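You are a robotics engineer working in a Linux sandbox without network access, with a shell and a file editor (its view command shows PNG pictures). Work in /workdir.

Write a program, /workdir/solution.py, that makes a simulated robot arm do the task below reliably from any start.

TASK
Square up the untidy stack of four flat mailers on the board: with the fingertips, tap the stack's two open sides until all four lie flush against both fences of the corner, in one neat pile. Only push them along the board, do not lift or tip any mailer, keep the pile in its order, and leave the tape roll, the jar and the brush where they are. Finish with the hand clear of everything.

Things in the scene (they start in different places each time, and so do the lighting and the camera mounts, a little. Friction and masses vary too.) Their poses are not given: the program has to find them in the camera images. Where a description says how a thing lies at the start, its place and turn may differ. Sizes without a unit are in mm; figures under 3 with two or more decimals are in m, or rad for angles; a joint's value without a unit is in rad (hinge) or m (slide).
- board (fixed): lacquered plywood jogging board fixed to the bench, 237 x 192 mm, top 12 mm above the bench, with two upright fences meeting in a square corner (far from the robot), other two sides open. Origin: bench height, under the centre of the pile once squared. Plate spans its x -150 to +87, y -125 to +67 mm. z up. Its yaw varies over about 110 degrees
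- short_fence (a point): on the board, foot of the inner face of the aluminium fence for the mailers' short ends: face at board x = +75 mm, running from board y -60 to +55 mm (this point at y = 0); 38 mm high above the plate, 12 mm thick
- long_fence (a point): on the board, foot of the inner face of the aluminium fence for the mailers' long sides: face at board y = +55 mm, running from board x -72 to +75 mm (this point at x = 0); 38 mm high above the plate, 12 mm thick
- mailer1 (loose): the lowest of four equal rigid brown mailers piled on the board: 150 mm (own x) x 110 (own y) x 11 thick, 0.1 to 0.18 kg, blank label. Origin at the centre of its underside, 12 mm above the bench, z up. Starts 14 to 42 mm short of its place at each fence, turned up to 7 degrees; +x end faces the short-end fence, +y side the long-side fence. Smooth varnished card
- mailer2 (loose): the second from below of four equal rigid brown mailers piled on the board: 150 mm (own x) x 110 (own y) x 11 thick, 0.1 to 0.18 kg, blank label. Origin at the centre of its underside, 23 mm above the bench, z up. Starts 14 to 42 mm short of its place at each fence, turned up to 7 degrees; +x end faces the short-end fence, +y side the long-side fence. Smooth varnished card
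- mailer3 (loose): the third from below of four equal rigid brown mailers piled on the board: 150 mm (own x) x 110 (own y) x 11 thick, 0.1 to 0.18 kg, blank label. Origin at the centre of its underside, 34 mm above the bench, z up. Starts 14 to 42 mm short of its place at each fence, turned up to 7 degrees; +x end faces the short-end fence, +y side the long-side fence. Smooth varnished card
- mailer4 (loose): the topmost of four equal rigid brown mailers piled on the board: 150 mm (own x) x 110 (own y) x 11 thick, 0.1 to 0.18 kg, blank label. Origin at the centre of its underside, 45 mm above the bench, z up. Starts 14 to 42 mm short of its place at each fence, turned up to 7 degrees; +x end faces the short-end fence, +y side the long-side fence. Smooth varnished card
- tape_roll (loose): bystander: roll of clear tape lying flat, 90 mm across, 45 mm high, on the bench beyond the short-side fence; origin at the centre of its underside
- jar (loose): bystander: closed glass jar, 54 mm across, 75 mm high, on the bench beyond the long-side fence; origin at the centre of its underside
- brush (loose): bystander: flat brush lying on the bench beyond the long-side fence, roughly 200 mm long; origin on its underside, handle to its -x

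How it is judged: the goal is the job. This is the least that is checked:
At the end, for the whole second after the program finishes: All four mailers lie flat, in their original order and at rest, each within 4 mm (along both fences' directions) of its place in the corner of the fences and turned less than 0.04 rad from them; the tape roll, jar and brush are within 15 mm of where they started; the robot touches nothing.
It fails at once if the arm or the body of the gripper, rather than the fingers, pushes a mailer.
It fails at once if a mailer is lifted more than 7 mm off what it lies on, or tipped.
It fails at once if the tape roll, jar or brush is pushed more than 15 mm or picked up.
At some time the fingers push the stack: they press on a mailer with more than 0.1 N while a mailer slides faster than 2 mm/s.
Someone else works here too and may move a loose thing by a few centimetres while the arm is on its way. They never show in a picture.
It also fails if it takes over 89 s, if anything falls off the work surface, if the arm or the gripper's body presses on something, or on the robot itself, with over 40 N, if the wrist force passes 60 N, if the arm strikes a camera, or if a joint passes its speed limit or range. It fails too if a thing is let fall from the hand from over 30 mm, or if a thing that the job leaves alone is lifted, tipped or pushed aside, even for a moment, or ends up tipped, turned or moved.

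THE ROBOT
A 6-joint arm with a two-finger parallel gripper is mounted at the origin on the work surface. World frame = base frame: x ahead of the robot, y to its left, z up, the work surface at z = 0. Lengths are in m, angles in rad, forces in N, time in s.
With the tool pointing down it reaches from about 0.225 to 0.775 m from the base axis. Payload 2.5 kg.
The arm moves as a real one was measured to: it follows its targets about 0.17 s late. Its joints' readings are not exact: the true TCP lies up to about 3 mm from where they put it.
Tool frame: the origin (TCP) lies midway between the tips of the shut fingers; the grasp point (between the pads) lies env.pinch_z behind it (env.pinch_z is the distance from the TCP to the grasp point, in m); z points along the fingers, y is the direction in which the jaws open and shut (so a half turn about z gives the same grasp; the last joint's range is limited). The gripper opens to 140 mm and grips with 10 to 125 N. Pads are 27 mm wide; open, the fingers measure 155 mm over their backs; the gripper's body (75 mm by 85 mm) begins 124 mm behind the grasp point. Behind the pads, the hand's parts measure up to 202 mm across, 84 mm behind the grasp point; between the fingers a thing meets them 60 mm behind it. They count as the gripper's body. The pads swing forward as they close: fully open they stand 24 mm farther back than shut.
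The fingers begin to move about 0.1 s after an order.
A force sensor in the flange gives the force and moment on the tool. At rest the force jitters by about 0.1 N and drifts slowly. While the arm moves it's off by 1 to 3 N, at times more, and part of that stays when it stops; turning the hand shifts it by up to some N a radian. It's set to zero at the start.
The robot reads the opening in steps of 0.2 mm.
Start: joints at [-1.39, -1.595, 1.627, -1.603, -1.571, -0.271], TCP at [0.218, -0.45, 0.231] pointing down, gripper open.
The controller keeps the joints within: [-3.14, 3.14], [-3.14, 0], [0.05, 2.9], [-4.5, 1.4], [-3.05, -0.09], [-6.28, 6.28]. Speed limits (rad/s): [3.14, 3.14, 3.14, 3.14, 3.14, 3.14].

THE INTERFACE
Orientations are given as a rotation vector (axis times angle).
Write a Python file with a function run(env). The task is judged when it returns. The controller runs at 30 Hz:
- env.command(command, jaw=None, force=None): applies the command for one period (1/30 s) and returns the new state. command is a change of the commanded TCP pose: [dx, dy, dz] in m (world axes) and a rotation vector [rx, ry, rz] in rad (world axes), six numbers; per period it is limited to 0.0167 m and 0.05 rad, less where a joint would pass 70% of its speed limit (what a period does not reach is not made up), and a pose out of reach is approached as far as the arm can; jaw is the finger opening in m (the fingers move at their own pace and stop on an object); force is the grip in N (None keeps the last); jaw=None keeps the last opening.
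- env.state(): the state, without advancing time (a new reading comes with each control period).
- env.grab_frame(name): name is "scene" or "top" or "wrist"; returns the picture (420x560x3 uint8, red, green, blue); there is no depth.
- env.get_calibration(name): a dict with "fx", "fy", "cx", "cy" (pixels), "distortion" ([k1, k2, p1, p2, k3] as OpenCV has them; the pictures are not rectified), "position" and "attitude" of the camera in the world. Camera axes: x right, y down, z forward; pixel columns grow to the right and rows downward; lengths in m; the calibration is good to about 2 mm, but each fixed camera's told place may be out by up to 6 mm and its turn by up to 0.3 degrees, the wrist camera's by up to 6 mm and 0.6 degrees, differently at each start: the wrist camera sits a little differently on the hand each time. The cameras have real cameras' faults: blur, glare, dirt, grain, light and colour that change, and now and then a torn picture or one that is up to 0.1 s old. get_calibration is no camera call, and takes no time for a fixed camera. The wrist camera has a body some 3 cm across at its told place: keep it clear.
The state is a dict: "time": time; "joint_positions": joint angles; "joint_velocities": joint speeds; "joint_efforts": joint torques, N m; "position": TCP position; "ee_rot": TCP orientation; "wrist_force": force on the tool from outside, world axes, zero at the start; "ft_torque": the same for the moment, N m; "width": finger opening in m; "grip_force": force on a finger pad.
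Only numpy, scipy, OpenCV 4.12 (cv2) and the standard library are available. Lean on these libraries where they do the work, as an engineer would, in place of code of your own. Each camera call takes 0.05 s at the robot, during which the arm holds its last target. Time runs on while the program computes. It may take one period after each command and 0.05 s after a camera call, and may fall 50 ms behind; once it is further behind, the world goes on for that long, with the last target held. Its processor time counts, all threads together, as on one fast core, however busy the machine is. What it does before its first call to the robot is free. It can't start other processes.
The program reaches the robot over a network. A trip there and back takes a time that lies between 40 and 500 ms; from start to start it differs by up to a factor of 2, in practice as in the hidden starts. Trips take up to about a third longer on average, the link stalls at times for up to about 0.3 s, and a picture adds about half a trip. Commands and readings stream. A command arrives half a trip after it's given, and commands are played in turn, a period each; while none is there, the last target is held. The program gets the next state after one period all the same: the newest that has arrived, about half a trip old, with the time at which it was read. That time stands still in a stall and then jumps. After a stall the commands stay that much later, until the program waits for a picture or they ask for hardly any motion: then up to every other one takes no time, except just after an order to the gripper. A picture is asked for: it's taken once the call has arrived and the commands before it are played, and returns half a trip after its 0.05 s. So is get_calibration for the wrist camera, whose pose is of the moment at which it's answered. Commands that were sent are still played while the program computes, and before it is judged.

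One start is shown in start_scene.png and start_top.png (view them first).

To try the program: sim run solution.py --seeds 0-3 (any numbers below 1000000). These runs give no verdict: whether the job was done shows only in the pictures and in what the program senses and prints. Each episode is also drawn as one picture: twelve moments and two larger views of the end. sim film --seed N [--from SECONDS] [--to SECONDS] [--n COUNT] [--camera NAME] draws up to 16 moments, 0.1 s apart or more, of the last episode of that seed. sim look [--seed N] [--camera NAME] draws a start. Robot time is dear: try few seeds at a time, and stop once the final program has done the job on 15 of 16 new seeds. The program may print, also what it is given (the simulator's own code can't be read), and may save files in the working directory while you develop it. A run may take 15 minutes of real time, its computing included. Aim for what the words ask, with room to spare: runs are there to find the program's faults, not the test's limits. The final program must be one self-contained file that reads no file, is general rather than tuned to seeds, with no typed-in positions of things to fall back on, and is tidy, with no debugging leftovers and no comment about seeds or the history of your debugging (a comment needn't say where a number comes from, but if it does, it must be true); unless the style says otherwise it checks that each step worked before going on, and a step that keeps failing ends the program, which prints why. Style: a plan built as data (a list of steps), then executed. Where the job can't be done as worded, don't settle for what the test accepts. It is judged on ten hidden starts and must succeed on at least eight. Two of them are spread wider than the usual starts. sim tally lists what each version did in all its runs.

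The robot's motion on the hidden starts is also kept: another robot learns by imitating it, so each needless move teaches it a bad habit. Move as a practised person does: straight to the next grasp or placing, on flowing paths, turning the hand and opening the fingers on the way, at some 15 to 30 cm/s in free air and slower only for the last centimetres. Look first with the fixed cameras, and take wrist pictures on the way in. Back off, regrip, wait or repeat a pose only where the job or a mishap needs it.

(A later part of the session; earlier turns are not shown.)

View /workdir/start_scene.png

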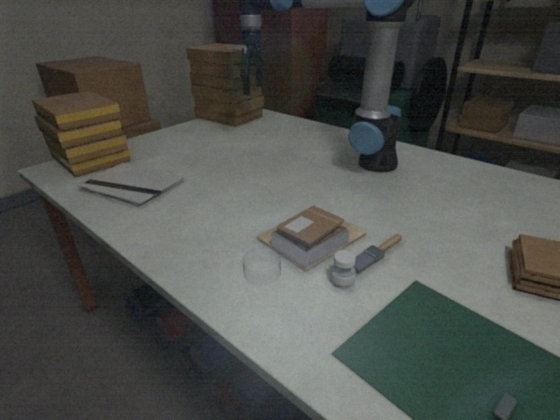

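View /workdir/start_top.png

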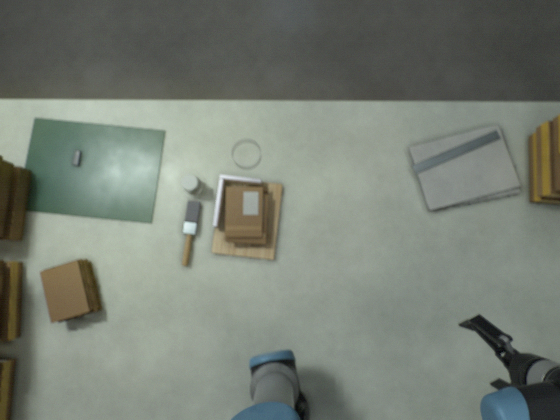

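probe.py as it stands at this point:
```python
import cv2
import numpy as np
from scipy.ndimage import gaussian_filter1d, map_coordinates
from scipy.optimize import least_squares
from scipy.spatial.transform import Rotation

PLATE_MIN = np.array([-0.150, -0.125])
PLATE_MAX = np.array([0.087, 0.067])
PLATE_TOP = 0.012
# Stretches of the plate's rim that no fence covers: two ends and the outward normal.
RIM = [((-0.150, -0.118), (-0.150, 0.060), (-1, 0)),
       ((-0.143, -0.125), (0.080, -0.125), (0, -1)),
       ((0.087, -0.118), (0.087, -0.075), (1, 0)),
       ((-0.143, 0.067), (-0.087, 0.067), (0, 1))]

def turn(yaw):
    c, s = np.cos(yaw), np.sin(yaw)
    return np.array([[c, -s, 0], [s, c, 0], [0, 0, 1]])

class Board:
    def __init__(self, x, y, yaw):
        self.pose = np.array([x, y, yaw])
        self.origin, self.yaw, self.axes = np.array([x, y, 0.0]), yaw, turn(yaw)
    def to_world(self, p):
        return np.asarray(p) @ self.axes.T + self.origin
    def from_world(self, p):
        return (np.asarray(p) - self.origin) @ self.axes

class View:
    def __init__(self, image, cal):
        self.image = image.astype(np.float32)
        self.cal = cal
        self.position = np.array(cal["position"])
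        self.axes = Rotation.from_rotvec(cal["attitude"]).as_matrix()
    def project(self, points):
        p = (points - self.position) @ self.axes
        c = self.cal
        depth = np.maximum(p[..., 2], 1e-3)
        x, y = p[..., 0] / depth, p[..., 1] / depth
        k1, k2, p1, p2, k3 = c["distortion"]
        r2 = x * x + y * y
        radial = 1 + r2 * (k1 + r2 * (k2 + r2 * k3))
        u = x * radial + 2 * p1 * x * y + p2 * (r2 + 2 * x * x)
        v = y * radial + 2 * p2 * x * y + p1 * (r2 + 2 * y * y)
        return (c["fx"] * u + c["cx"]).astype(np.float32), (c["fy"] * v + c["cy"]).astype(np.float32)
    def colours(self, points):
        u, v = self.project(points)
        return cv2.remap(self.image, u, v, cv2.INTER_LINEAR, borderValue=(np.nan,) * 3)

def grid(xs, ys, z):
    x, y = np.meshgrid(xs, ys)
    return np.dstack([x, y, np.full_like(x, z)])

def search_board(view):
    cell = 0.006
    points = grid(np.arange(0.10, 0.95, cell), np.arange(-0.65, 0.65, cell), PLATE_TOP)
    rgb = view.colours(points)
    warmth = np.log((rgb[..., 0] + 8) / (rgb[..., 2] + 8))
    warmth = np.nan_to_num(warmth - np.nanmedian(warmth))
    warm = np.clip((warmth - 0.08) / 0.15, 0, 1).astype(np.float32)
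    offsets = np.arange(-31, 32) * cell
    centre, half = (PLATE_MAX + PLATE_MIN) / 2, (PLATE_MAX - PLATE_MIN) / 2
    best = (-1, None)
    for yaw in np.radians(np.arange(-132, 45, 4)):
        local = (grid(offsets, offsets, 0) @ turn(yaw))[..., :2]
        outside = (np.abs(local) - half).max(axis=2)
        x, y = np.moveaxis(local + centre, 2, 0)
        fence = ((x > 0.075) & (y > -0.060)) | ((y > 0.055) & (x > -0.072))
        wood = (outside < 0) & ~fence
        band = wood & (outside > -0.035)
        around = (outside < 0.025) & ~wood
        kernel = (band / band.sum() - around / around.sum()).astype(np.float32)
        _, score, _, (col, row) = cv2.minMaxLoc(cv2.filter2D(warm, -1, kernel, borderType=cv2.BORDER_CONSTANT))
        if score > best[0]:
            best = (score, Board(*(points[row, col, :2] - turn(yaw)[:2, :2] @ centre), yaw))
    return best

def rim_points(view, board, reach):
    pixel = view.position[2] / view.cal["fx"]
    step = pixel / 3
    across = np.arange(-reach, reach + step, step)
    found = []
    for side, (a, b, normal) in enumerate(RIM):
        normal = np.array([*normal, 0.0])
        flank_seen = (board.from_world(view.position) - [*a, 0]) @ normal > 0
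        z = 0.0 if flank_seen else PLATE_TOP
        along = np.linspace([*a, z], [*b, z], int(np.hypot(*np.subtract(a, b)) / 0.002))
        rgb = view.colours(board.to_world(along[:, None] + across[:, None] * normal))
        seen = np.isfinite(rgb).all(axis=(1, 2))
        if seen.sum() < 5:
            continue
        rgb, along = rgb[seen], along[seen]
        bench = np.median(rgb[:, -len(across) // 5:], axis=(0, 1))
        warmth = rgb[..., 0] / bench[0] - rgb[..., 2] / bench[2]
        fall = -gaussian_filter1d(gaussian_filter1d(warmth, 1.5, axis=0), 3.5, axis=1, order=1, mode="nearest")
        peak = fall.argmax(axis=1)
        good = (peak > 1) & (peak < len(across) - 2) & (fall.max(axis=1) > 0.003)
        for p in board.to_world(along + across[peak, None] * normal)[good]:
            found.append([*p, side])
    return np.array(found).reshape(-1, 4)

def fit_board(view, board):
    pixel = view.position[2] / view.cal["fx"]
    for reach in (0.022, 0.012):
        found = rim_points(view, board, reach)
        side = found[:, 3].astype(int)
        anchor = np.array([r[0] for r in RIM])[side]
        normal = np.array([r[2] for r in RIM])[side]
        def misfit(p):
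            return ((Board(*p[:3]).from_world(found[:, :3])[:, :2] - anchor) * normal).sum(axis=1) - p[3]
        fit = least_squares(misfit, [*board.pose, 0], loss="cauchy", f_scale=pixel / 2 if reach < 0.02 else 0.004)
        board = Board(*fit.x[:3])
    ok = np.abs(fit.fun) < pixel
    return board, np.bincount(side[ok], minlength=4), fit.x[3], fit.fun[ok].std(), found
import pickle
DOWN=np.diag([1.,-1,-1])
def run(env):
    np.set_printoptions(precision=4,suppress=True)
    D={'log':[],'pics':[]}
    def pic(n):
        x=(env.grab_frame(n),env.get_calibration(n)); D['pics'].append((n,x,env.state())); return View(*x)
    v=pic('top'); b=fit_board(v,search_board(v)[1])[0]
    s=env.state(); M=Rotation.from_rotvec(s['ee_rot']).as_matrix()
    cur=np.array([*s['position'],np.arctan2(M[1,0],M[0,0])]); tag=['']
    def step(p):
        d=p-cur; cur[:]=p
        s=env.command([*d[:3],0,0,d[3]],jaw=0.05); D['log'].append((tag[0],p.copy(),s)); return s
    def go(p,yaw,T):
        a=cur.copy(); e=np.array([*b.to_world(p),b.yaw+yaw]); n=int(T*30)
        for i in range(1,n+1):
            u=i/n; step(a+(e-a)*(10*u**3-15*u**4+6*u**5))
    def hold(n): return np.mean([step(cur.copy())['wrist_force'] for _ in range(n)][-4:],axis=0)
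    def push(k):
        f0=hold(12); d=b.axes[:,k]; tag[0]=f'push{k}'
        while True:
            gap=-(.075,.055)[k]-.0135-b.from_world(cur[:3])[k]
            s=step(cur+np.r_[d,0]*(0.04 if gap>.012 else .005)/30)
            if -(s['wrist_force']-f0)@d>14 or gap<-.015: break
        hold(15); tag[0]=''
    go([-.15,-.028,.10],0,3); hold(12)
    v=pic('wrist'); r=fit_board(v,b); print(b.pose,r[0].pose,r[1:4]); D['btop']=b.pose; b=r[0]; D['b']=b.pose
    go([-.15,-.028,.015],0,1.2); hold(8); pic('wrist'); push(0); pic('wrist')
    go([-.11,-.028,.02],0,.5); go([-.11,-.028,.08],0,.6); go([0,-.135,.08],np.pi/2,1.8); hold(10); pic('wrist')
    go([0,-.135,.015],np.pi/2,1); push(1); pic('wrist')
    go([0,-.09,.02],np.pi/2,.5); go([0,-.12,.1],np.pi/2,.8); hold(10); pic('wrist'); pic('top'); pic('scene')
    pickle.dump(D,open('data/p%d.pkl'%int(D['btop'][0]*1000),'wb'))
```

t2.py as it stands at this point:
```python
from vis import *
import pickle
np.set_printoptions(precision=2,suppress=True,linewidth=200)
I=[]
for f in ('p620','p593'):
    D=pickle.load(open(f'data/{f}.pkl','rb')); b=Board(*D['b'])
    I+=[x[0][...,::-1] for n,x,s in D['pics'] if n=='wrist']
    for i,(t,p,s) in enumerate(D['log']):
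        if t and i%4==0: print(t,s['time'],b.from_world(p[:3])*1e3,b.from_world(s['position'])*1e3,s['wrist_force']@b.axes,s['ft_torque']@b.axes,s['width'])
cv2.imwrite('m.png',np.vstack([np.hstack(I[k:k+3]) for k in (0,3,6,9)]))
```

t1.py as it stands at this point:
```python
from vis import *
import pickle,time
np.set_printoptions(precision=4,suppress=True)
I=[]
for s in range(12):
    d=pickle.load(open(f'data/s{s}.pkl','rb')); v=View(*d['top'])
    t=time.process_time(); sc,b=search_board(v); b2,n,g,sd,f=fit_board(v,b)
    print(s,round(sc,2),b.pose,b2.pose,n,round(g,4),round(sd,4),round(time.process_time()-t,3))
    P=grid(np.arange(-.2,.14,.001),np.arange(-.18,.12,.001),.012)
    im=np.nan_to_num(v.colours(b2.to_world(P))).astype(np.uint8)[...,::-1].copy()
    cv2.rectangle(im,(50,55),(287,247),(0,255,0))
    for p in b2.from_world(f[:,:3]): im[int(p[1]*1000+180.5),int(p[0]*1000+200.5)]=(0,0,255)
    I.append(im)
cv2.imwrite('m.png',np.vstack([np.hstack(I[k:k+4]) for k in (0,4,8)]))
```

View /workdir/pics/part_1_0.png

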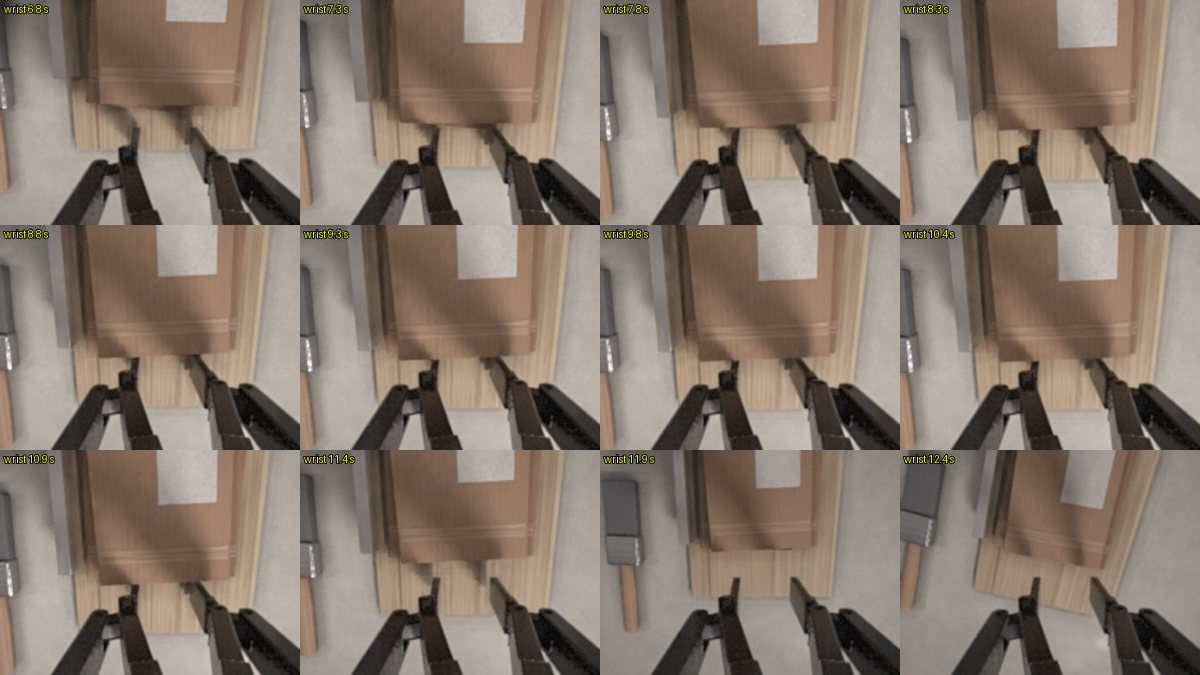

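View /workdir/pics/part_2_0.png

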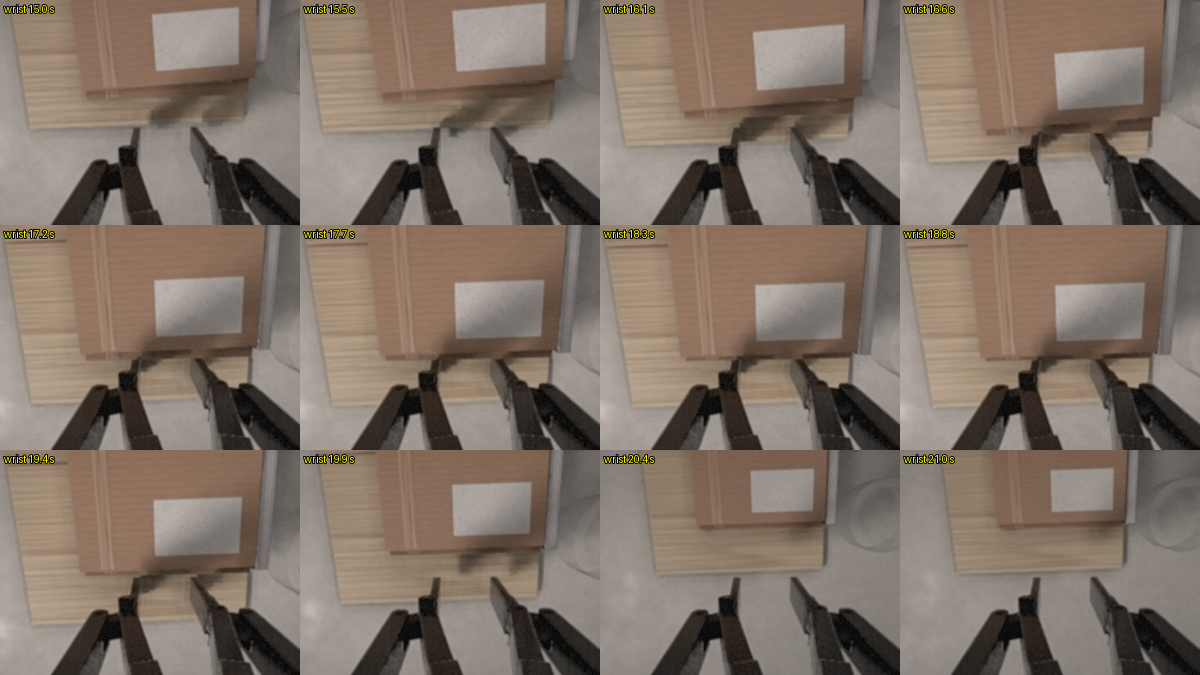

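```bash
cd /workdir; python3 - <<'E'
s=open('probe.py').read()
s=s.replace("jaw=0.05)","jaw=jaw[0])").replace("tag=['']","tag=[''];jaw=[.05]")
s=s.replace("        hold(15); tag[0]=''","        f=hold(15)-f0; tag[0]=''; s=env.state(); print(k,s['time'],b.from_world(cur[:3])*1e3,b.from_world(s['position'])*1e3,f@b.axes,s['ft_torque']@b.axes)")
s=s.replace("push(1); pic('wrist')","""push(1); pic('wrist')
    for _ in range(2):
        go(b.from_world(cur[:3])-[0,.006,0],np.pi/2,.3); push(1); pic('wrist')""")
s=s.replace("    pickle.dump(D,open('data/p%d","""    for w in (0,.05,.07):
        jaw[0]=w; go([-.02,-.1,.019],np.pi/2,1); f0=hold(15)
        while step(cur-[0,0,.005/30,0])['wrist_force'][2]-f0[2]<2: pass
        print('touch',w,env.state()['position'][2],env.state()['width']); go([-.02,-.1,.02],np.pi/2,.3)
    pickle.dump(D,open('data/q%d""")
open('probe.py','w').write(s)
E
sim run probe.py --seeds 0
```

```text
seed 0: ran (41.55 s, 0.12 s of it while the program computed)
  peaks (forces smoothed over 0.04 s; joint_speed as a share of its limit): {'wrist_N': 39.3, 'joint_speed': 0.55}
  printed:
    [ 0.6203 -0.1059 -1.7199] [ 0.6134 -0.1042 -1.7132] (array([89, 70,  0, 27]), np.float64(-0.00012653885705202076), np.float64(0.00014577550624663113))
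    0 10.2333 [-87.5 -28.   15. ] [-90.4481 -27.6741  15.0495] [-18.5549   4.7286  -1.3822] [1.7672 6.2358 0.4155]
    1 18.5583 [ -0.     -74.1667  15.    ] [ -0.8486 -76.2784  14.6476] [ -4.733  -24.6127  18.5625] [-8.2383  1.9778  0.8625]
    1 21.4833 [ -0. -73.  15.] [ -0.2031 -74.9948  14.7293] [ -0.8474 -23.7529  18.071 ] [-7.9327  0.5335  0.7647]
    1 24.3917 [ -0. -72.  15.] [ -0.1765 -73.9397  14.7163] [  0.0192 -22.5357  16.3844] [-7.5705  0.4605  0.7183]
    touch 0 0.010690624054796496 0.0
    touch 0.05 0.00883598585604441 0.050096
    touch 0.07 0.006266814432158277 0.070094
seed 0 drawn, picture: /workdir/pics/film_17_0.png
1 run
```

```bash
cd /workdir; python3 - <<'E'
s=open('probe.py').read()
s=s.replace("for _ in range(2):\n        go","for _ in range(0):\n        go").replace("for w in (0,.05,.07)","for w in ()")
s=s.replace("np.r_[d,0]*","(np.r_[d,0]+[0,0,.12 if gap<.02 else .03,0])*").replace(",.015],",",.012],")
open('probe.py','w').write(s)
E
sim run probe.py --seeds 0; sed -i "s/('p620','p593')/('q620',)/; s/(0,3,6,9)/(0,3)/" t2.py; python3 t2.py
```

```text
seed 0: ran (24.37 s, 0.12 s of it while the program computed)
  peaks (forces smoothed over 0.04 s; joint_speed as a share of its limit): {'wrist_N': 23.6, 'joint_speed': 0.55}
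  printed:
    [ 0.6203 -0.1059 -1.7199] [ 0.6134 -0.1042 -1.7132] (array([89, 70,  0, 27]), np.float64(-0.00012653885705202076), np.float64(0.00014577550624663113))
    0 10.2333 [-87.5  -28.    15.66] [-90.5157 -27.576   15.7286] [-18.9      5.3963  -2.1091] [2.129  6.3703 0.5303]
    1 20.3 [ -0.   -65.5   16.14] [ -0.3678 -68.8313  14.4436] [ -0.4818 -23.5666   0.9224] [-7.9188 -0.0554  0.7443]
seed 0 drawn, picture: /workdir/pics/film_18_0.png
1 run
push0 6.2 [-146.    -28.     12.12] [-150.03  -28.03   11.97] [2.07 6.26 0.35] [ 0.21 -0.08  0.  ] 0.050096
push0 6.325 [-140.67  -28.     12.28] [-149.44  -28.01   11.98] [2.07 6.   0.65] [ 0.21 -0.04  0.01] 0.050096
push0 6.4583 [-135.33  -28.     12.44] [-145.92  -28.01   12.09] [ 1.94  6.08 -0.14] [ 0.21 -0.06  0.  ] 0.050096
push0 6.5917 [-130.   -28.    12.6] [-140.96  -28.     12.26] [ 1.89  5.95 -0.35] [ 0.21 -0.07  0.  ] 0.050096
push0 6.7333 [-124.67  -28.     12.76] [-135.38  -28.01   12.42] [2.07 6.23 0.16] [ 0.2  -0.06  0.  ] 0.050096
push0 6.8583 [-119.33  -28.     12.92] [-130.39  -28.01   12.56] [1.86 6.2  0.34] [ 0.2  -0.07  0.  ] 0.050096
push0 7.0 [-114.    -28.     13.08] [-124.79  -28.03   12.71] [1.57 5.99 0.03] [ 0.21 -0.08  0.  ] 0.050096
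push0 7.1333 [-108.67  -28.     13.24] [-119.36  -27.98   12.93] [1.57 5.68 0.62] [ 0.2  -0.07 -0.01] 0.050096
push0 7.2667 [-103.33  -28.     13.76] [-114.3   -28.12   13.  ] [-0.08  5.21 -0.64] [ 0.05  0.43 -0.05] 0.050096
push0 7.3917 [-99.17 -28.    14.26] [-109.28  -28.18   13.13] [ 0.39  5.55 -0.32] [ 0.09  0.36 -0.04] 0.050096
push0 7.5167 [-98.5  -28.    14.34] [-104.26  -28.16   13.56] [ 0.41  5.98 -1.07] [ 0.09  0.36 -0.04] 0.050096
push0 7.6583 [-97.83 -28.    14.42] [-100.36  -28.17   13.99] [ 0.29  5.62 -1.52] [ 0.06  0.42 -0.05] 0.050096
push0 7.8 [-97.17 -28.    14.5 ] [-98.93 -28.2   14.13] [-0.58  6.03 -1.81] [ 0.09  0.57 -0.06] 0.050096
push0 7.925 [-96.5  -28.    14.58] [-98.26 -28.25  14.16] [-0.43  5.8  -1.48] [ 0.1   0.55 -0.05] 0.050096
push0 8.0583 [-95.83 -28.    14.66] [-97.65 -28.32  14.2 ] [-0.93  5.62 -2.11] [-0.03  0.79 -0.09] 0.050096
push0 8.2 [-95.17 -28.    14.74] [-96.91 -28.3   14.29] [-0.71  5.44 -1.89] [-0.01  0.75 -0.08] 0.050096
push0 8.325 [-94.5  -28.    14.82] [-96.28 -28.33  14.37] [ 0.02  5.38 -1.63] [-0.03  0.73 -0.08] 0.050096
push0 8.4667 [-93.83 -28.    14.9 ] [-95.57 -28.3   14.47] [-0.37  5.06 -1.7 ] [-0.01  0.71 -0.08] 0.050096
push0 8.6083 [-93.17 -28.    14.98] [-94.85 -28.31  14.53] [-0.12  5.31 -2.06] [-0.01  0.69 -0.07] 0.050096
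push0 8.7333 [-92.5  -28.    15.06] [-94.21 -28.3   14.61] [-0.39  5.76 -1.77] [ 0.01  0.67 -0.07] 0.050096
push0 8.8583 [-91.83 -28.    15.14] [-93.58 -28.28  14.71] [-0.31  5.32 -2.32] [ 0.01  0.68 -0.07] 0.050096
push0 8.9917 [-91.17 -28.    15.22] [-92.98 -28.31  14.77] [-0.86  5.58 -1.9 ] [ 0.11  0.91 -0.04] 0.050096
push0 9.1333 [-90.5 -28.   15.3] [-92.5  -28.19  14.9 ] [-2.78  6.29 -2.33] [0.36 1.55 0.02] 0.050096
push0 9.2667 [-89.83 -28.    15.38] [-92.18 -28.16  14.96] [-4.98  7.36 -2.07] [0.6  2.25 0.11] 0.050096
push0 9.3917 [-89.17 -28.    15.46] [-91.85 -28.05  15.1 ] [-7.18  7.65 -2.16] [0.87 2.95 0.18] 0.050096
push0 9.5417 [-88.5  -28.    15.54] [-91.52 -27.96  15.25] [-9.57  9.   -2.63] [1.2  3.81 0.27] 0.050096
push0 9.6583 [-87.83 -28.    15.62] [-91.28 -27.87  15.37] [-10.97   9.63  -2.18] [1.41 4.44 0.33] 0.050096
push0 9.8 [-87.5  -28.    15.66] [-90.98 -27.77  15.49] [-13.65  10.39  -2.28] [1.71 5.2  0.41] 0.050096
push0 9.9083 [-87.5  -28.    15.66] [-90.72 -27.68  15.59] [-15.32  10.96  -2.01] [1.94 5.85 0.47] 0.050096
push0 10.0583 [-87.5  -28.    15.66] [-90.56 -27.58  15.7 ] [-16.95  11.82  -1.83] [2.12 6.28 0.52] 0.050096
push0 10.2 [-87.5  -28.    15.66] [-90.5  -27.59  15.7 ] [-16.79  11.58  -1.82] [2.14 6.36 0.52] 0.050096
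push1 15.575 [  -0.   -129.67   12.16] [  -0.03 -135.04   12.  ] [ 4.55 -9.64  0.46] [-0.34 -0.16  0.07] 0.050096
push1 15.7167 [  -0.   -124.33   12.32] [  -0.06 -134.01   12.01] [ 4.02 -9.48  0.43] [-0.37 -0.15  0.08] 0.050096
push1 15.8667 [  -0.   -119.     12.48] [   0.02 -129.42   12.16] [ 3.64 -9.85 -0.23] [-0.36 -0.16  0.08] 0.050096
push1 16.0 [  -0.   -113.67   12.64] [  -0.01 -124.31   12.32] [ 4.13 -9.89  0.41] [-0.36 -0.16  0.08] 0.050096
push1 16.125 [  -0.   -108.33   12.8 ] [  -0.02 -119.36   12.47] [ 4.13 -9.62 -0.4 ] [-0.35 -0.15  0.07] 0.050096
push1 16.25 [  -0.   -103.     12.96] [  -0.02 -114.4    12.61] [ 4.67 -9.56  0.08] [-0.35 -0.15  0.08] 0.050096
push1 16.4 [ -0.   -97.67  13.12] [  -0.   -108.4    12.79] [  4.86 -10.53  -0.01] [-0.35 -0.15  0.07] 0.050096
push1 16.525 [ -0.   -92.33  13.28] [  -0.07 -103.58   12.86] [  3.22 -11.61   0.87] [-0.9   0.03  0.14] 0.050096
push1 16.6667 [ -0.   -87.    13.56] [ -0.12 -99.43  12.95] [  3.12 -12.37   0.97] [-1.05  0.12  0.15] 0.050096
push1 16.8 [ -0.   -81.67  14.2 ] [ -0.1  -94.76  13.06] [  3.53 -10.58  -1.1 ] [-0.69 -0.04  0.11] 0.050096
push1 16.925 [ -0.   -79.83  14.42] [ -0.1  -89.93  13.23] [  3.81 -10.39  -1.39] [-0.7   0.01  0.11] 0.050096
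push1 17.0667 [ -0.   -79.17  14.5 ] [ -0.11 -84.39  13.74] [  4.09 -10.98  -1.09] [-0.85  0.06  0.14] 0.050096
push1 17.1917 [ -0.   -78.5   14.58] [ -0.19 -81.48  13.96] [  3.33 -11.46  -1.6 ] [-0.96  0.12  0.15] 0.050096
push1 17.3083 [ -0.   -77.83  14.66] [ -0.2  -80.26  14.1 ] [  3.41 -12.03  -1.94] [-0.98  0.13  0.16] 0.050096
push1 17.4667 [ -0.   -77.17  14.74] [ -0.2  -79.35  14.19] [  3.59 -12.63  -1.96] [-1.32  0.19  0.18] 0.050096
push1 17.6 [ -0.   -76.5   14.82] [ -0.38 -78.85  14.13] [  2.55 -13.93  -2.43] [-1.67  0.49  0.23] 0.050096
push1 17.725 [ -0.   -75.83  14.9 ] [ -0.5  -78.37  14.14] [  1.42 -15.18  -2.1 ] [-1.94  0.76  0.27] 0.050096
push1 17.8667 [ -0.   -75.17  14.98] [ -0.57 -77.67  14.18] [  1.29 -13.93  -2.56] [-1.7   0.76  0.25] 0.050096
push1 17.9917 [ -0.   -74.5   15.06] [ -0.54 -77.06  14.24] [  1.15 -15.11  -2.33] [-2.11  0.76  0.28] 0.050096
push1 18.1333 [ -0.   -73.83  15.14] [ -0.49 -76.36  14.33] [  1.74 -14.2   -2.38] [-1.78  0.58  0.25] 0.050096
push1 18.2667 [ -0.   -73.17  15.22] [ -0.46 -75.64  14.42] [  1.98 -14.01  -2.94] [-1.75  0.52  0.23] 0.050096
push1 18.375 [ -0.  -72.5  15.3] [ -0.45 -75.17  14.45] [  1.97 -14.33  -2.42] [-1.86  0.53  0.24] 0.050096
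push1 18.5333 [ -0.   -71.83  15.38] [ -0.43 -74.31  14.57] [  2.24 -13.75  -2.2 ] [-1.7   0.5   0.23] 0.050096
push1 18.65 [ -0.   -71.17  15.46] [ -0.43 -73.69  14.68] [  1.97 -13.72  -2.97] [-1.66  0.46  0.22] 0.050096
push1 18.8 [ -0.   -70.5   15.54] [ -0.43 -72.94  14.76] [  2.04 -13.8   -2.95] [-1.66  0.44  0.22] 0.050096
push1 18.925 [ -0.   -69.83  15.62] [ -0.4  -72.3   14.86] [  2.46 -13.45  -2.69] [-1.65  0.4   0.22] 0.050096
push1 19.0667 [ -0.   -69.17  15.7 ] [ -0.41 -71.63  14.9 ] [  2.6  -13.79  -2.88] [-1.69  0.4   0.22] 0.050096
push1 19.1917 [ -0.   -68.5   15.78] [ -0.4  -71.03  15.  ] [  2.19 -14.24  -2.72] [-1.8   0.42  0.24] 0.050096
push1 19.3333 [ -0.   -67.83  15.86] [ -0.42 -70.4   15.  ] [  2.28 -14.89  -3.3 ] [-1.96  0.45  0.26] 0.050096
push1 19.4583 [ -0.   -67.17  15.94] [ -0.43 -69.81  15.07] [  2.03 -15.12  -2.76] [-2.08  0.48  0.26] 0.050096
push1 19.6 [ -0.   -66.5   16.02] [ -0.45 -69.51  14.95] [  2.2  -18.09  -2.62] [-3.18  0.36  0.35] 0.050096
push1 19.725 [ -0.   -65.83  16.1 ] [ -0.42 -69.32  14.81] [  2.84 -21.61  -2.27] [-4.21  0.21  0.43] 0.050096
push1 19.8667 [ -0.   -65.5   16.14] [ -0.38 -69.11  14.66] [  3.95 -25.33  -2.3 ] [-5.41  0.01  0.53] 0.050096
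push1 20.0 [ -0.   -65.5   16.14] [ -0.37 -68.97  14.47] [  3.83 -28.96  -1.89] [-6.6  -0.1   0.63] 0.050096
push1 20.1083 [ -0.   -65.5   16.14] [ -0.34 -68.86  14.43] [  4.04 -31.78   0.38] [-7.56 -0.06  0.71] 0.050096
push1 20.25 [ -0.   -65.5   16.14] [ -0.36 -68.82  14.44] [  3.86 -33.14   0.96] [-7.88 -0.06  0.75] 0.050096
```

```bash
cd /workdir; cat > solution.py <<'E'
"""Square a pile of four mailers into the fenced corner of a jogging board.

The board is found in the top camera and measured again with the wrist camera on the way in.
The edges of the two half-open fingers then push each open side of the pile until its fence
is felt. Where the fingers stopped shows whether the pile is home; a side that is not is
tapped again. Lengths are in m, angles in rad, forces in N, times in s.
"""
from collections import deque, namedtuple

import cv2
import numpy as np
from scipy.interpolate import BSpline
from scipy.ndimage import gaussian_filter
from scipy.optimize import least_squares
from scipy.spatial.transform import Rotation
from scipy.stats import theilslopes

# The board and the pile, in the board's frame.
PLATE_MIN = np.array([-0.150, -0.125])
PLATE_MAX = np.array([0.087, 0.067])
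PLATE_TOP = 0.012
FENCE_START = np.array([-0.072, -0.060])
PILE_HALF = np.array([0.075, 0.055])
PILE_TOP = 0.056
# Stretches of the plate's rim that no fence covers: both ends and the outward normal.
RIMS = np.array([[(-0.150, -0.118, 0), (-0.150, 0.060, 0), (-1, 0, 0)],
                 [(-0.143, -0.125, 0), (0.080, -0.125, 0), (0, -1, 0)],
                 [(0.087, -0.118, 0), (0.087, -0.075, 0), (1, 0, 0)],
                 [(-0.143, 0.067, 0), (-0.087, 0.067, 0), (0, 1, 0)]])
# Typical error of each camera's told place and turn.
CAMERA_ERROR = {"top": np.repeat([0.0035, 0.003], 3), "wrist": np.repeat([0.0035, 0.007], 3)}

# The hand and its motion.
PERIOD = 1 / 30
UP = np.array([0.0, 0.0, 1.0])
OPENING = 0.070
PAD_HALF_WIDTH = 0.0135
TIP_SETBACK = 0.0045        # the tips stand this far behind the TCP at OPENING
PUSH_HEIGHT = PLATE_TOP + 0.0045 - TIP_SETBACK
HOVER_HEIGHT = 0.090
RUN_UP = 0.014              # the fingers come down this far outside the plate and the pile
FREE_SPEED = 0.28
TURN_SPEED = 1.3
ACCELERATION = 0.6

# Pushing.
SWEEP_SPEED = 0.07
FEEL_ZONE = 0.006           # the last stretch before the fence, covered by feel
LEAD = 0.0035               # there, the target's lead on the arm: bounds the force at any delay
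SLIDE_FORCE, HOME_FORCE, MAX_FORCE = 8.0, 11.0, 16.0
FLUSH = 0.002               # a side nearer than this to its place is home
MAX_TAPS = 3
MAX_PICTURES = 4

# An open side: the board axis it is pushed along, and where on the other axis the hand aims
# while the pile is still loose along that one.
Side = namedtuple("Side", "name axis aim")
LONG_SIDE = Side("long side", 1, -0.028)
SHORT_SIDE = Side("short side", 0, -0.028)

PLAN = [("find_board",),
        ("approach", LONG_SIDE), ("tap", LONG_SIDE),
        ("approach", SHORT_SIDE), ("tap", SHORT_SIDE),
        ("withdraw",), ("check",)]


class StepFailed(Exception):
    """A step cannot be completed; the message says why."""


# ---------------------------------------------------------------- seeing

def turn(yaw):
    return Rotation.from_rotvec(yaw * UP).as_matrix()


def grid(xs, ys, z):
    x, y = np.meshgrid(xs, ys)
    return np.dstack([x, y, np.full_like(x, z)])


def warmth(rgb):
    """Red over blue: high on wood and card, low on the bench, whether lit or shaded."""
    return np.log((rgb[..., 0] + 4) / (rgb[..., 2] + 4))


class Board:
    """The board's frame."""

    def __init__(self, x, y, yaw):
        self.origin, self.yaw, self.axes = np.array([x, y, 0.0]), yaw, turn(yaw)

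    def to_world(self, points):
        return np.asarray(points) @ self.axes.T + self.origin

    def from_world(self, points):
        return (np.asarray(points) - self.origin) @ self.axes


class View:
    """A picture with the lens and the pose of the camera that took it."""

    def __init__(self, camera, image, lens, position, axes):
        self.camera, self.image, self.lens = camera, np.asarray(image, np.float32), lens
        self.position, self.axes = np.asarray(position), axes

    def corrected(self, error):
        """The same picture with the camera shifted and turned in its own frame."""
        return View(self.camera, self.image, self.lens, self.position + self.axes @ error[:3],
                    self.axes @ Rotation.from_rotvec(error[3:]).as_matrix())

    def colours(self, points):
        """The colours seen at a 2-D array of world points; NaN outside the picture."""
        lens = self.lens
        matrix = np.array([[lens["fx"], 0, lens["cx"]], [0, lens["fy"], lens["cy"]], [0, 0, 1]])
        local = (points.reshape(-1, 3) - self.position) @ self.axes
        pixels, _ = cv2.projectPoints(local, np.zeros(3), np.zeros(3), matrix,
                                      np.asarray(lens["distortion"], float))
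        pixels = pixels.reshape(*points.shape[:2], 2).astype(np.float32)
        return cv2.remap(self.image, pixels, None, cv2.INTER_LINEAR, borderValue=(np.nan,) * 3)


def search_board(view):
    """Match the plate's warm outline over the reachable bench. None if nothing fits."""
    cell = 0.006
    points = grid(np.arange(0.10, 0.95, cell), np.arange(-0.65, 0.65, cell), PLATE_TOP)
    warm = warmth(view.colours(points))
    warm = np.clip((np.nan_to_num(warm - np.nanmedian(warm)) - 0.07) / 0.12, 0, 1)
    offsets = np.arange(-31, 32) * cell
    centre, half = (PLATE_MAX + PLATE_MIN) / 2, (PLATE_MAX - PLATE_MIN) / 2
    best_score, best = 0.45, None
    for yaw in np.radians(np.arange(-132, 45, 3)):      # the corner points away from the robot
        local = (grid(offsets, offsets, 0) @ turn(yaw))[..., :2]
        outside = (np.abs(local) - half).max(axis=2)
        fence = (local + centre > FENCE_START).all(axis=2) & (local + centre > PILE_HALF).any(axis=2)
        wood = (outside < 0) & ~fence
        border, around = wood & (outside > -0.035), ~wood & (outside < 0.025)
        kernel = border / border.sum() - around / around.sum()
        match = cv2.filter2D(warm, -1, kernel, borderType=cv2.BORDER_CONSTANT)
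        _, score, _, (column, row) = cv2.minMaxLoc(match)
        if score > best_score:
            origin = points[row, column, :2] - turn(yaw)[:2, :2] @ centre
            best_score, best = score, Board(*origin, yaw)
    return best


def scan(view, board, start, end, normal, offsets):
    """Colour profiles across a line on the board: the stations in view, and a profile each."""
    stations = np.linspace(start, end, int(np.linalg.norm(end - start) / 0.002))
    rgb = view.colours(board.to_world(stations[:, None] + offsets[:, None] * normal))
    seen = np.isfinite(rgb).all(axis=(1, 2))
    return stations[seen], rgb[seen]


def run_end(inside):
    """For each row of flags, the index that best parts a leading true run from the rest."""
    return np.cumsum(inside - 0.5, axis=-1).argmax(axis=-1)


def find_rim(view, board, rim):
    """Two world points on the edge between wood and bench near a rim, or None if unclear."""
    start, end, normal = rim
    pixel = view.position[2] / view.lens["fx"]
    offsets = np.arange(-0.018, 0.020, pixel / 3)
    flank_seen = (board.from_world(view.position) - start) @ normal > 0
    height = UP * (0 if flank_seen else PLATE_TOP)
    stations, rgb = scan(view, board, start + height, end + height, normal, offsets)
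    if len(stations) < 12:
        return None
    rgb = gaussian_filter(rgb, (1, 2, 0))
    bench = np.median(rgb[:, -4:], axis=(0, 1))
    warm = warmth(rgb) - warmth(bench)
    rough = run_end(warm > np.clip(np.median(warm[:, :4]) / 3, 0.05, 0.2))
    tint = rgb[..., 0] / (bench[0] + 1) - rgb[..., 2] / (bench[2] + 1)
    fall = -gaussian_filter(tint, (0, 3), order=(0, 1))
    fall[np.abs(np.arange(len(offsets)) - rough[:, None]) > 9] = 0
    peak = fall.argmax(axis=1)
    edge = offsets[peak]
    good = (rough > 3) & (rough < len(offsets) - 4) & (fall.max(axis=1) > 0.002)
    if good.sum() < 12:
        return None
    # An overhanging mailer can only move the edge outwards, so the innermost line is the rim.
    good &= edge < np.percentile(edge[good], 15) + 4 * pixel
    index = np.flatnonzero(good)
    slope, intercept = theilslopes(edge[index], index, method="joint")[:2]
    index = index[np.abs(edge[index] - intercept - slope * index) < pixel]
    if len(index) < max(12, 0.7 * good.sum()):
        return None
    ends = index[[0, -1]]
    return board.to_world(stations[ends] + np.outer(intercept + slope * ends, normal))


def open_edge(side, depth, span, height):
    """A line parallel to an open side: both ends and the outward normal."""
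    forward, across = np.eye(3)[[side.axis, 1 - side.axis]]
    start, end = (depth * forward + s * across + height * UP for s in span)
    return start, end, -forward


def overhang(view, board, side, aim):
    """How far a mailer shows beyond the plate's rim where the fingers are to come down."""
    offsets = np.arange(-0.008, 0.055, 0.001)
    line = open_edge(side, PLATE_MIN[side.axis], (aim - 0.05, aim + 0.05), PLATE_TOP)
    _, rgb = scan(view, board, *line, offsets)
    if not len(rgb):
        raise StepFailed(f"the space beside the {side.name} is out of view")
    warm = warmth(gaussian_filter(rgb, (1, 1, 0)))
    threshold = (np.median(warm[:, :4]) + np.percentile(warm[:, 12:], 25)) / 2
    return max(0.0, np.percentile(offsets[run_end(warm > threshold)], 85))


class Survey:
    """The board's pose and the cameras' errors, fitted together to all the rims seen so far."""

    def __init__(self, board):
        self.board = board
        self.errors = {camera: np.zeros(6) for camera in CAMERA_ERROR}
        self.sightings = []

    def corrected(self, view):
        return view.corrected(self.errors[view.camera])

    def add(self, view):
        """Refit with one more picture. False, and nothing changes, if it is unusable."""
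        seen_from = self.corrected(view)
        found = [(point, rim) for rim in RIMS
                 if (ends := find_rim(seen_from, self.board, rim)) is not None for point in ends]
        if not found:
            return False
        points, rims = map(np.array, zip(*found))
        if np.linalg.matrix_rank(rims[:, 2]) < 2:
            return False
        rays = (points - seen_from.position) @ seen_from.axes
        sightings = self.sightings + [(view, rays, points[:, 2], rims)]
        guess = np.r_[self.board.origin[:2], self.board.yaw, np.zeros(12)]
        fit = least_squares(self._misfit, guess, args=(sightings,), x_scale="jac", ftol=1e-4)
        if np.abs(fit.fun).max() > 4.5:
            return False
        self.sightings = sightings
        self.board, self.errors = self._unpack(fit.x)
        return True

    @staticmethod
    def _unpack(values):
        errors = {camera: CAMERA_ERROR[camera] * share
                  for camera, share in zip(CAMERA_ERROR, values[3:].reshape(-1, 6))}
        return Board(*values[:3]), errors

    def _misfit(self, values, sightings):
        """The cameras' errors and the rim points' misses, each in units of its typical size."""
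        board, errors = self._unpack(values)
        misfit = [values[3:]]
        for view, rays, heights, rims in sightings:
            noise = 0.0004 + 0.12 * view.position[2] / view.lens["fx"]
            view = view.corrected(errors[view.camera])
            rays = rays @ view.axes.T
            points = view.position + rays * ((heights - view.position[2]) / rays[:, 2])[:, None]
            misfit.append(((board.from_world(points) - rims[:, 0]) * rims[:, 2]).sum(axis=1) / noise)
        return np.concatenate(misfit)


# ---------------------------------------------------------------- moving

class Arm:
    """The arm with its tool pointing down. A pose is (x, y, z, yaw of the tool's x axis)."""

    def __init__(self, env):
        self.env = env
        self.lens = env.get_calibration("wrist")
        self.state = env.state()
        self.forces = deque([self.state["wrist_force"]], maxlen=4)
        tool = self._tool_axes()
        self.target = np.r_[self.state["position"], np.arctan2(tool[1, 0], tool[0, 0])]
        self.camera_place = tool.T @ (self.lens["position"] - self.target[:3])
        self.camera_axes = tool.T @ Rotation.from_rotvec(self.lens["attitude"]).as_matrix()

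    def _tool_axes(self):
        return Rotation.from_rotvec(self.state["ee_rot"]).as_matrix()

    def _lag(self):
        """The target less the pose last read."""
        x_axis = turn(-self.target[3]) @ self._tool_axes()[:, 0]
        return np.r_[self.target[:3] - self.state["position"], -np.arctan2(x_axis[1], x_axis[0])]

    def force(self):
        return np.mean(self.forces, axis=0)

    def step(self, pose):
        change = pose - self.target
        self.state = self.env.command([*change[:3], 0, 0, change[3]], jaw=OPENING)
        self.target = pose
        self.forces.append(self.state["wrist_force"])

    def hold(self, seconds):
        for _ in range(round(seconds / PERIOD)):
            self.step(self.target)

    def path(self, corners, speed=FREE_SPEED, end_speed=0.0):
        """One pose per period along a curve that rounds the corners and ends at the last."""
        corners = np.array([self.target, *corners])
        degree = min(2, len(corners) - 1)
        knots = np.r_[[0] * degree, np.linspace(0, 1, len(corners) - degree + 1), [1] * degree]
        curve = BSpline(knots, corners, degree)
        along = (1 - np.cos(np.linspace(0, np.pi, 200))) / 2
        steps = np.diff(curve(along), axis=0)
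        lengths = np.maximum(np.linalg.norm(steps[:, :3], axis=1),
                             np.abs(steps[:, 3]) * speed / TURN_SPEED) + 1e-9
        done = np.r_[0, np.cumsum(lengths)]
        speeds = np.sqrt(np.minimum(2 * ACCELERATION * done,
                                    2 * ACCELERATION * (done[-1] - done) + end_speed ** 2))
        speeds = np.minimum(speeds, speed)
        times = np.r_[0, np.cumsum(2 * lengths / (speeds[1:] + speeds[:-1]))]
        ticks = np.linspace(0, times[-1], int(np.ceil(times[-1] / PERIOD)) + 1)[1:]
        return curve(np.interp(ticks, times, along))

    def move(self, corners):
        for pose in self.path(corners):
            self.step(pose)

    def wrist_view(self):
        """A wrist picture, taken as soon as the arm has come to rest."""
        self.hold(0.27)
        image = self.env.grab_frame("wrist")
        self.state = self.env.state()
        if np.linalg.norm(self._lag() * [1, 1, 1, 0.1]) > 0.001:
            self.hold(1.0)
            image = self.env.grab_frame("wrist")
            self.state = self.env.state()
            self.target = self.target - self._lag()     # the controller dropped part of the move
        tool = self._tool_axes()
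        return View("wrist", image, self.lens, self.state["position"] + tool @ self.camera_place,
                    tool @ self.camera_axes)


def push_to_fence(arm, board, side, unloaded, hug):
    """Push a side until it resists squarely. Returns the TCP there, or None if it never does.

    The pads grip the card, so the arm's flex bears down on the mailers or wedges them sideways
    and can lock them short of the fence. The hand therefore yields to both those forces, apart
    from `hug`, with which it keeps the pile against the other fence.
    """
    axes = board.axes[:, [side.axis, 1 - side.axis, 2]]     # forward, across, up
    home = board.origin @ axes[:, 0] - PILE_HALF[side.axis] - PAD_HALF_WIDTH
    start = arm.target[:3] @ axes
    lowest, highest = start - [np.inf, 0.006, 0], start + [np.inf, 0.006, 0.003]
    times, places = [], []
    for _ in range(round(12 / PERIOD)):
        force = (arm.force() - unloaded) @ axes
        resistance, sideways, upward = -force[0], force[1] + hug, force[2]
        place = arm.state["position"] @ axes[:, 0]
        times.append(arm.state["time"])
        places.append(place)
        stopped = place - np.interp(times[-1] - 0.25, times, places) < 0.0002
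        if stopped and resistance > HOME_FORCE and max(abs(sideways), upward) < 0.3 * resistance:
            return np.array(arm.state["position"])
        if place > home + 0.015:
            break
        target = arm.target[:3] @ axes
        goal = max(home - FEEL_ZONE, place + LEAD)
        speed = min(SWEEP_SPEED, (goal - target[0]) / 0.2)
        if resistance > SLIDE_FORCE:
            speed = min(speed, 0.0003 * (MAX_FORCE - resistance) * (2 if resistance < MAX_FORCE else 0.5))
        give = (0.0002 * sideways, 0.0001 * upward) if resistance > 1 else (0, 0)
        target = np.clip(target + PERIOD * np.array([speed, *give]), lowest, highest)
        arm.step(np.r_[axes @ target, arm.target[3]])
    return None


# ---------------------------------------------------------------- the steps of the plan

class Job:
    """Each public method is a step; it may return further steps, which are done next."""

    def __init__(self, env):
        self.env = env
        self.arm = Arm(env)
        self.survey = None
        self.view = None        # the latest wrist picture
        self.way_out = []       # corners that lead the fingers off the pile
        self.stops = {LONG_SIDE: [], SHORT_SIDE: []}    # where each tap ended

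    def find_board(self):
        lens = self.env.get_calibration("top")
        axes = Rotation.from_rotvec(lens["attitude"]).as_matrix()
        for _ in range(MAX_PICTURES):
            view = View("top", self.env.grab_frame("top"), lens, lens["position"], axes)
            self.survey = Survey(search_board(view))
            if self.survey.board and self.survey.add(view):
                return
        raise StepFailed("the top camera does not show the board")

    def approach(self, side):
        depth = PLATE_MIN[side.axis] - RUN_UP
        self._travel(self._pose(side, depth, self._aim(side), HOVER_HEIGHT))
        self._look()

    def tap(self, side):
        arm, board, aim = self.arm, self.survey.board, self._aim(side)
        edge = PLATE_MIN[side.axis] - overhang(self.view, board, side, aim)
        above = self._pose(side, edge - RUN_UP, aim, PILE_TOP + 0.02)
        corners = [above, self._pose(side, edge - RUN_UP, aim, PUSH_HEIGHT),
                   self._pose(side, edge, aim, PUSH_HEIGHT)]
        unloaded = []
        for pose in arm.path(corners, speed=0.15, end_speed=SWEEP_SPEED):
            arm.step(pose)
            unloaded.append(arm.state["wrist_force"])
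            if arm.force()[2] - np.median(unloaded, axis=0)[2] > HOME_FORCE:
                print(f"The fingers met something on the way down beside the {side.name}.")
                self.stops[side].append(None)
                self.way_out = [above]
                return
        hug = 1.0 if self._other_side_tapped(side) else 0.0
        self.stops[side].append(push_to_fence(arm, board, side, np.median(unloaded, axis=0), hug))
        depth = board.from_world(arm.target[:3])[side.axis] + PAD_HALF_WIDTH
        self.way_out = [self._pose(side, depth - 0.006, aim, PUSH_HEIGHT),
                        self._pose(side, depth - 0.020, aim, PUSH_HEIGHT),
                        self._pose(side, depth - 0.030, aim, HOVER_HEIGHT - 0.02),
                        self._pose(side, depth - 0.030, aim, HOVER_HEIGHT)]

    def withdraw(self):
        """Rise clear, with the wrist camera over the pile's open corner."""
        yaw = self.arm.target[3]
        camera = self.survey.board.to_world([*(0.005 - PILE_HALF), 0.15])
        reach = turn(yaw) @ (self.arm.camera_place * [1, -1, 0])
        self._travel(np.r_[camera - reach, yaw])

    def check(self):
        self._look()
        again = []
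        for side, stops in self.stops.items():
            gap = self._gap(side, stops[-1])
            print(f"The {side.name} is {gap * 1000:.1f} mm from its place.")
            if abs(gap) > FLUSH:
                if len(stops) >= MAX_TAPS:
                    raise StepFailed(f"the {side.name} is not flush after {len(stops)} taps")
                again += [("approach", side), ("tap", side)]
        return again and again + [("withdraw",), ("check",)]

    def _gap(self, side, stop):
        if stop is None:
            return np.inf
        return -PILE_HALF[side.axis] - PAD_HALF_WIDTH - self.survey.board.from_world(stop)[side.axis]

    def _other_side_tapped(self, side):
        return any(stops for other, stops in self.stops.items() if other != side)

    def _aim(self, side):
        return 0.0 if self._other_side_tapped(side) else side.aim

    def _pose(self, side, depth, aim, height):
        """The hand facing a side, the fingers' leading edges at `depth` on its board axis."""
        board = self.survey.board
        point = height * UP
        point[[side.axis, 1 - side.axis]] = depth - PAD_HALF_WIDTH, aim
        return np.r_[board.to_world(point), board.yaw + side.axis * np.pi / 2]

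    def _travel(self, pose):
        self.arm.move(self.way_out + [pose])
        self.way_out = []

    def _look(self):
        for _ in range(MAX_PICTURES):
            view = self.arm.wrist_view()
            if self.survey.add(view):
                self.view = self.survey.corrected(view)
                return
        raise StepFailed("the wrist camera does not show the board's rim")


def run(env):
    job = Job(env)
    steps = list(PLAN)
    while steps:
        name, *arguments = steps.pop(0)
        try:
            steps[:0] = getattr(job, name)(*arguments) or []
        except StepFailed as reason:
            print(f"Stopped at step '{name}': {reason}.")
            return
    print("The pile is square in the corner and the hand is clear.")
E
cat > rec.txt <<'E'

import pickle
_run=run
class Rec:
    def __init__(s,e): s.e=e; s.D={'log':[],'pics':[],'views':[],'push':[]}
    def __getattr__(s,n): return getattr(s.e,n)
    def command(s,c,**k):
        st=s.e.command(c,**k); s.D['log'].append((np.array(c),st)); return st
_add=Survey.add; _push=push_to_fence; _oh=overhang
def run(env):
    global push_to_fence, overhang
    r=Rec(env); np.set_printoptions(precision=1,suppress=True)
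    def add(s,v):
        ok=_add(s,v); r.D['views'].append((v.camera,v.image.astype(np.uint8),v.lens,v.position,v.axes))
        r.D['board']=(*s.board.origin[:2],s.board.yaw); r.D['err']=s.errors
        print(' ',env.state()['time'],v.camera,ok,len(s.sightings[-1][1])//2 if ok else 0,np.array(r.D['board'])*1e3,s.errors['wrist']*1e3); return ok
    def push(arm,b,side,u,hug):
        i=len(r.D['log']); t0=arm.target.copy(); o=_push(arm,b,side,u,hug); r.D['push'].append((side.axis,i,len(r.D['log']),u,t0,o))
        F=np.array([(s['wrist_force']-u)@b.axes for c,s in r.D['log'][i:]])
        print('  push',side.name,round(len(F)/30,1),'s F',F.min(0),F.max(0),'d',(arm.target-t0)[:3]@b.axes*1e3); return o
    def oh(*a):
        o=_oh(*a)
        if o>.002: print('  OVERHANG',o)
        return o
    Survey.add=add; push_to_fence=push; overhang=oh
    try: _run(r)
    finally:
        k=int(r.D['views'][0][1].sum()); print('KEY',k); pickle.dump(r.D,open(f'data/k{k}.pkl','wb'))
E
cat > go.sh <<'E'
cat ${2:-solution.py} rec.txt > dev.py; sim run dev.py --seeds $1 > o.txt; grep -v KEY o.txt
python3 - <<'P'
import re,os
for s,k in re.findall(r'seed (\d+): .*?KEY (\d+)',open('o.txt').read(),re.S): os.rename(f'data/k{k}.pkl',f'data/r{s}.pkl')
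P
E
cat > t4.py <<'E'
from solution import *
import pickle,time
np.set_printoptions(precision=1,suppress=True)
def V(n,x): return View(n,x[0],x[1],x[1]['position'],Rotation.from_rotvec(x[1]['attitude']).as_matrix())
for s in range(12):
    v=V('top',pickle.load(open(f'data/s{s}.pkl','rb'))['top']); t=time.process_time(); S=Survey(search_board(v)); print(S.add(v),len(S.sightings[0][1]),S.board.origin*1e3,round(S.board.yaw,4),round(time.process_time()-t,2))
for f in ('p620','p593'):
    D=pickle.load(open(f'data/{f}.pkl','rb')); W=[V(n,x) for n,x,s in D['pics']]; b=Board(*D['b'])
    S=Survey(search_board(W[0]))
    for k in (0,4,1,6):
        t=time.process_time();print(S.add(W[k]),len(S.sightings[-1][1]),b.from_world(S.board.origin)*1e3,round((S.board.yaw-b.yaw)*1e3,1),S.errors['wrist']*1e3,round(time.process_time()-t,2))
    print(overhang(S.corrected(W[4]),S.board,LONG_SIDE,0),overhang(S.corrected(W[1]),S.board,SHORT_SIDE,-.028))
E
python3 t4.py
```

```text
True 8 [ 621.3 -105.9    0. ] -1.7201 0.15
True 8 [594.6 126.2   0. ] 0.0815 0.15
True 8 [606.4  32.4   0. ] -1.5714 0.15
True 8 [625.6 -25.1   0. ] -0.6281 0.14
True 8 [657.1  -2.3   0. ] -1.5946 0.14
True 8 [563.7   2.7   0. ] -1.2026 0.14
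True 8 [536.8  49.4   0. ] -1.0218 0.14
True 8 [476.9 190.8   0. ] -1.3113 0.14
True 8 [489.6 104.4   0. ] -0.2279 0.14
True 8 [588.8 -26.7   0. ] -0.2486 0.14
True 8 [ 557.3 -110.7    0. ] -1.4671 0.14
True 8 [490.5  97.    0. ] -1.6896 0.15
True 8 [0.5 8.1 0. ] -6.8 [-0. -0. -0.  0.  0. -0.] 0.01
True 6 [2.  1.5 0. ] -4.5 [-0.9 -2.9 -1.9  8.5 -0.4  6.6] 0.02
True 6 [ 3.3 -1.1  0. ] -4.9 [ 0.6 -0.9 -1.1  7.  -1.   6. ] 0.02
True 6 [ 3.4 -1.   0. ] -5.2 [ 0.3 -0.4 -0.8  8.7 -0.5  6.7] 0.02
0.0 0.0
True 8 [3.7 4.6 0. ] -9.4 [-0. -0. -0.  0.  0. -0.] 0.01
True 4 [ 1.5 -2.8  0. ] -7.4 [ 0.9 -3.9  0.5  4.9  1.5  7. ] 0.02
True 6 [ 3.2 -5.7  0. ] -7.9 [ 2.7 -1.5 -1.5  3.8  4.8  7.5] 0.02
True 6 [ 3.2 -5.9  0. ] -7.7 [ 2.8 -1.3 -1.6  4.4  5.2  7.2] 0.02
0.0 0.033299999999999996
```

```bash
cd /workdir; python3 - <<'E'
s=open('solution.py').read()
s=s.replace("    return max(0.0, np.percentile(offsets[run_end(warm > threshold)], 85))","    runs = np.cumprod(warm[:, :-1] > threshold, axis=1).sum(axis=1)\n    return max(0.0, np.percentile(offsets[runs], 85))")
s=s.replace('''def run_end(inside):
    """For each row of flags, the index that best parts a leading true run from the rest."""
    return np.cumsum(inside - 0.5, axis=-1).argmax(axis=-1)


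''','')
s=s.replace("    rough = run_end(warm > np.clip(np.median(warm[:, :4]) / 3, 0.05, 0.2))","    wood = warm > np.clip(np.median(warm[:, :4]) / 3, 0.05, 0.2)\n    rough = np.cumsum(wood - 0.5, axis=1).argmax(axis=1)")
open('solution.py','w').write(s)
E
python3 t4.py | tail -1; bash go.sh 0-2
```

```text
0.0010000000000000009 0.0010000000000000009
seed 0: ran (23.98 s, 0.12 s of it while the program computed)
  peaks (forces smoothed over 0.04 s; joint_speed as a share of its limit): {'wrist_N': 26.22, 'joint_speed': 0.49}
  printed:
      0.3583 top True 4 [  621.3  -105.9 -1720.5] [-0. -0.  0.  0. -0.  0.]
      3.05 wrist True 3 [  614.5  -106.3 -1718.2] [-0.8 -2.9 -2.   6.  -0.3  5.9]
      push long side 2.0 s F [ -1.1 -21.8  -2. ] [ 2.4  0.7 16.5] d [ 0.2 63.7  0.8]
      8.275 wrist True 3 [  612.   -106.9 -1718.6] [ 0.1 -1.6 -1.4  2.9 -0.2  5.6]
      push short side 3.5 s F [-15.8  -3.9  -2.4] [0.3 2.  1.6] d [77.2 -0.1  0. ]
      14.075 wrist True 3 [  612.   -106.9 -1718.4] [-0.1 -1.7 -1.3  2.4  0.3  5.3]
    The long side is 5.6 mm from its place.
    The short side is 1.6 mm from its place.
      16.2417 wrist True 3 [  612.   -107.1 -1718.3] [-0.2 -2.  -1.3  2.3  0.6  6.3]
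      push long side 4.0 s F [ -1.7 -22.9  -1.5] [ 1.1  0.5 14.2] d [ 0.  74.4  1.2]
      22.6417 wrist True 3 [  611.9  -107.2 -1717.6] [ 0.2 -1.5 -1.3  3.9 -0.1  5.4]
    The long side is -1.5 mm from its place.
    The short side is 1.9 mm from its place.
    The pile is square in the corner and the hand is clear.
seed 1: ran (17.33 s, 0.12 s of it while the program computed)
  peaks (forces smoothed over 0.04 s; joint_speed as a share of its limit): {'wrist_N': 34.08, 'joint_speed': 0.44}
  printed:
      0.35 top True 4 [594.3 126.4  82.3] [ 0. -0. -0.  0.  0. -0.]
      3.475 wrist True 3 [592.2 118.8  83.5] [ 1.3 -3.2 -2.   6.5  2.2  4.7]
      push long side 2.8 s F [ -0.3 -18.2  -2.6] [ 2.3 -0.3  0.7] d [ 0.3 71.5 -0. ]
      9.55 wrist True 3 [594.7 116.3  83. ] [ 2.2 -0.9 -1.6  5.5  5.7  5.3]
      push short side 4.1 s F [-29.2  -2.   -2.2] [ 0.2  1.1 18.5] d [79.  -0.1  1.5]
      15.9833 wrist True 3 [594.6 116.1  82.1] [ 3.5 -0.6 -1.5  5.9  1.2  6.1]
    The long side is -0.2 mm from its place.
    The short side is -1.2 mm from its place.
    The pile is square in the corner and the hand is clear.
seed 2: ran (17.44 s, 0.12 s of it while the program computed)
  peaks (forces smoothed over 0.04 s; joint_speed as a share of its limit): {'wrist_N': 19.18, 'joint_speed': 0.48}
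  printed:
      0.475 top True 4 [  605.9    32.4 -1569.4] [-0.  0. -0. -0. -0.  0.]
      3.5333 wrist True 3 [  597.5    30.2 -1570.5] [-1.  -3.  -4.7  6.3 -1.3 -2.9]
      push long side 3.6 s F [ -1.3 -18.9  -1.5] [2.9 0.5 7.6] d [ 0.7 70.8  1. ]
      10.3417 wrist True 3 [  595.3    30.4 -1571.5] [-0.9 -2.2 -4.2  1.7 -1.8 -5.3]
      push short side 3.4 s F [-17.8  -1.5  -1.4] [0.5 1.2 1.3] d [80.2  0.3  0. ]
      16.1 wrist True 3 [  595.1    30.4 -1570.9] [ 0.9 -3.  -4.8 -1.3 -6.7 -6.2]
    The long side is -0.2 mm from its place.
    The short side is -1.1 mm from its place.
    The pile is square in the corner and the hand is clear.
seed 0 drawn, picture: /workdir/pics/film_21_0.png
seed 1 drawn, picture: /workdir/pics/film_21_1.png
seed 2 drawn, picture: /workdir/pics/film_21_2.png
3 run
```

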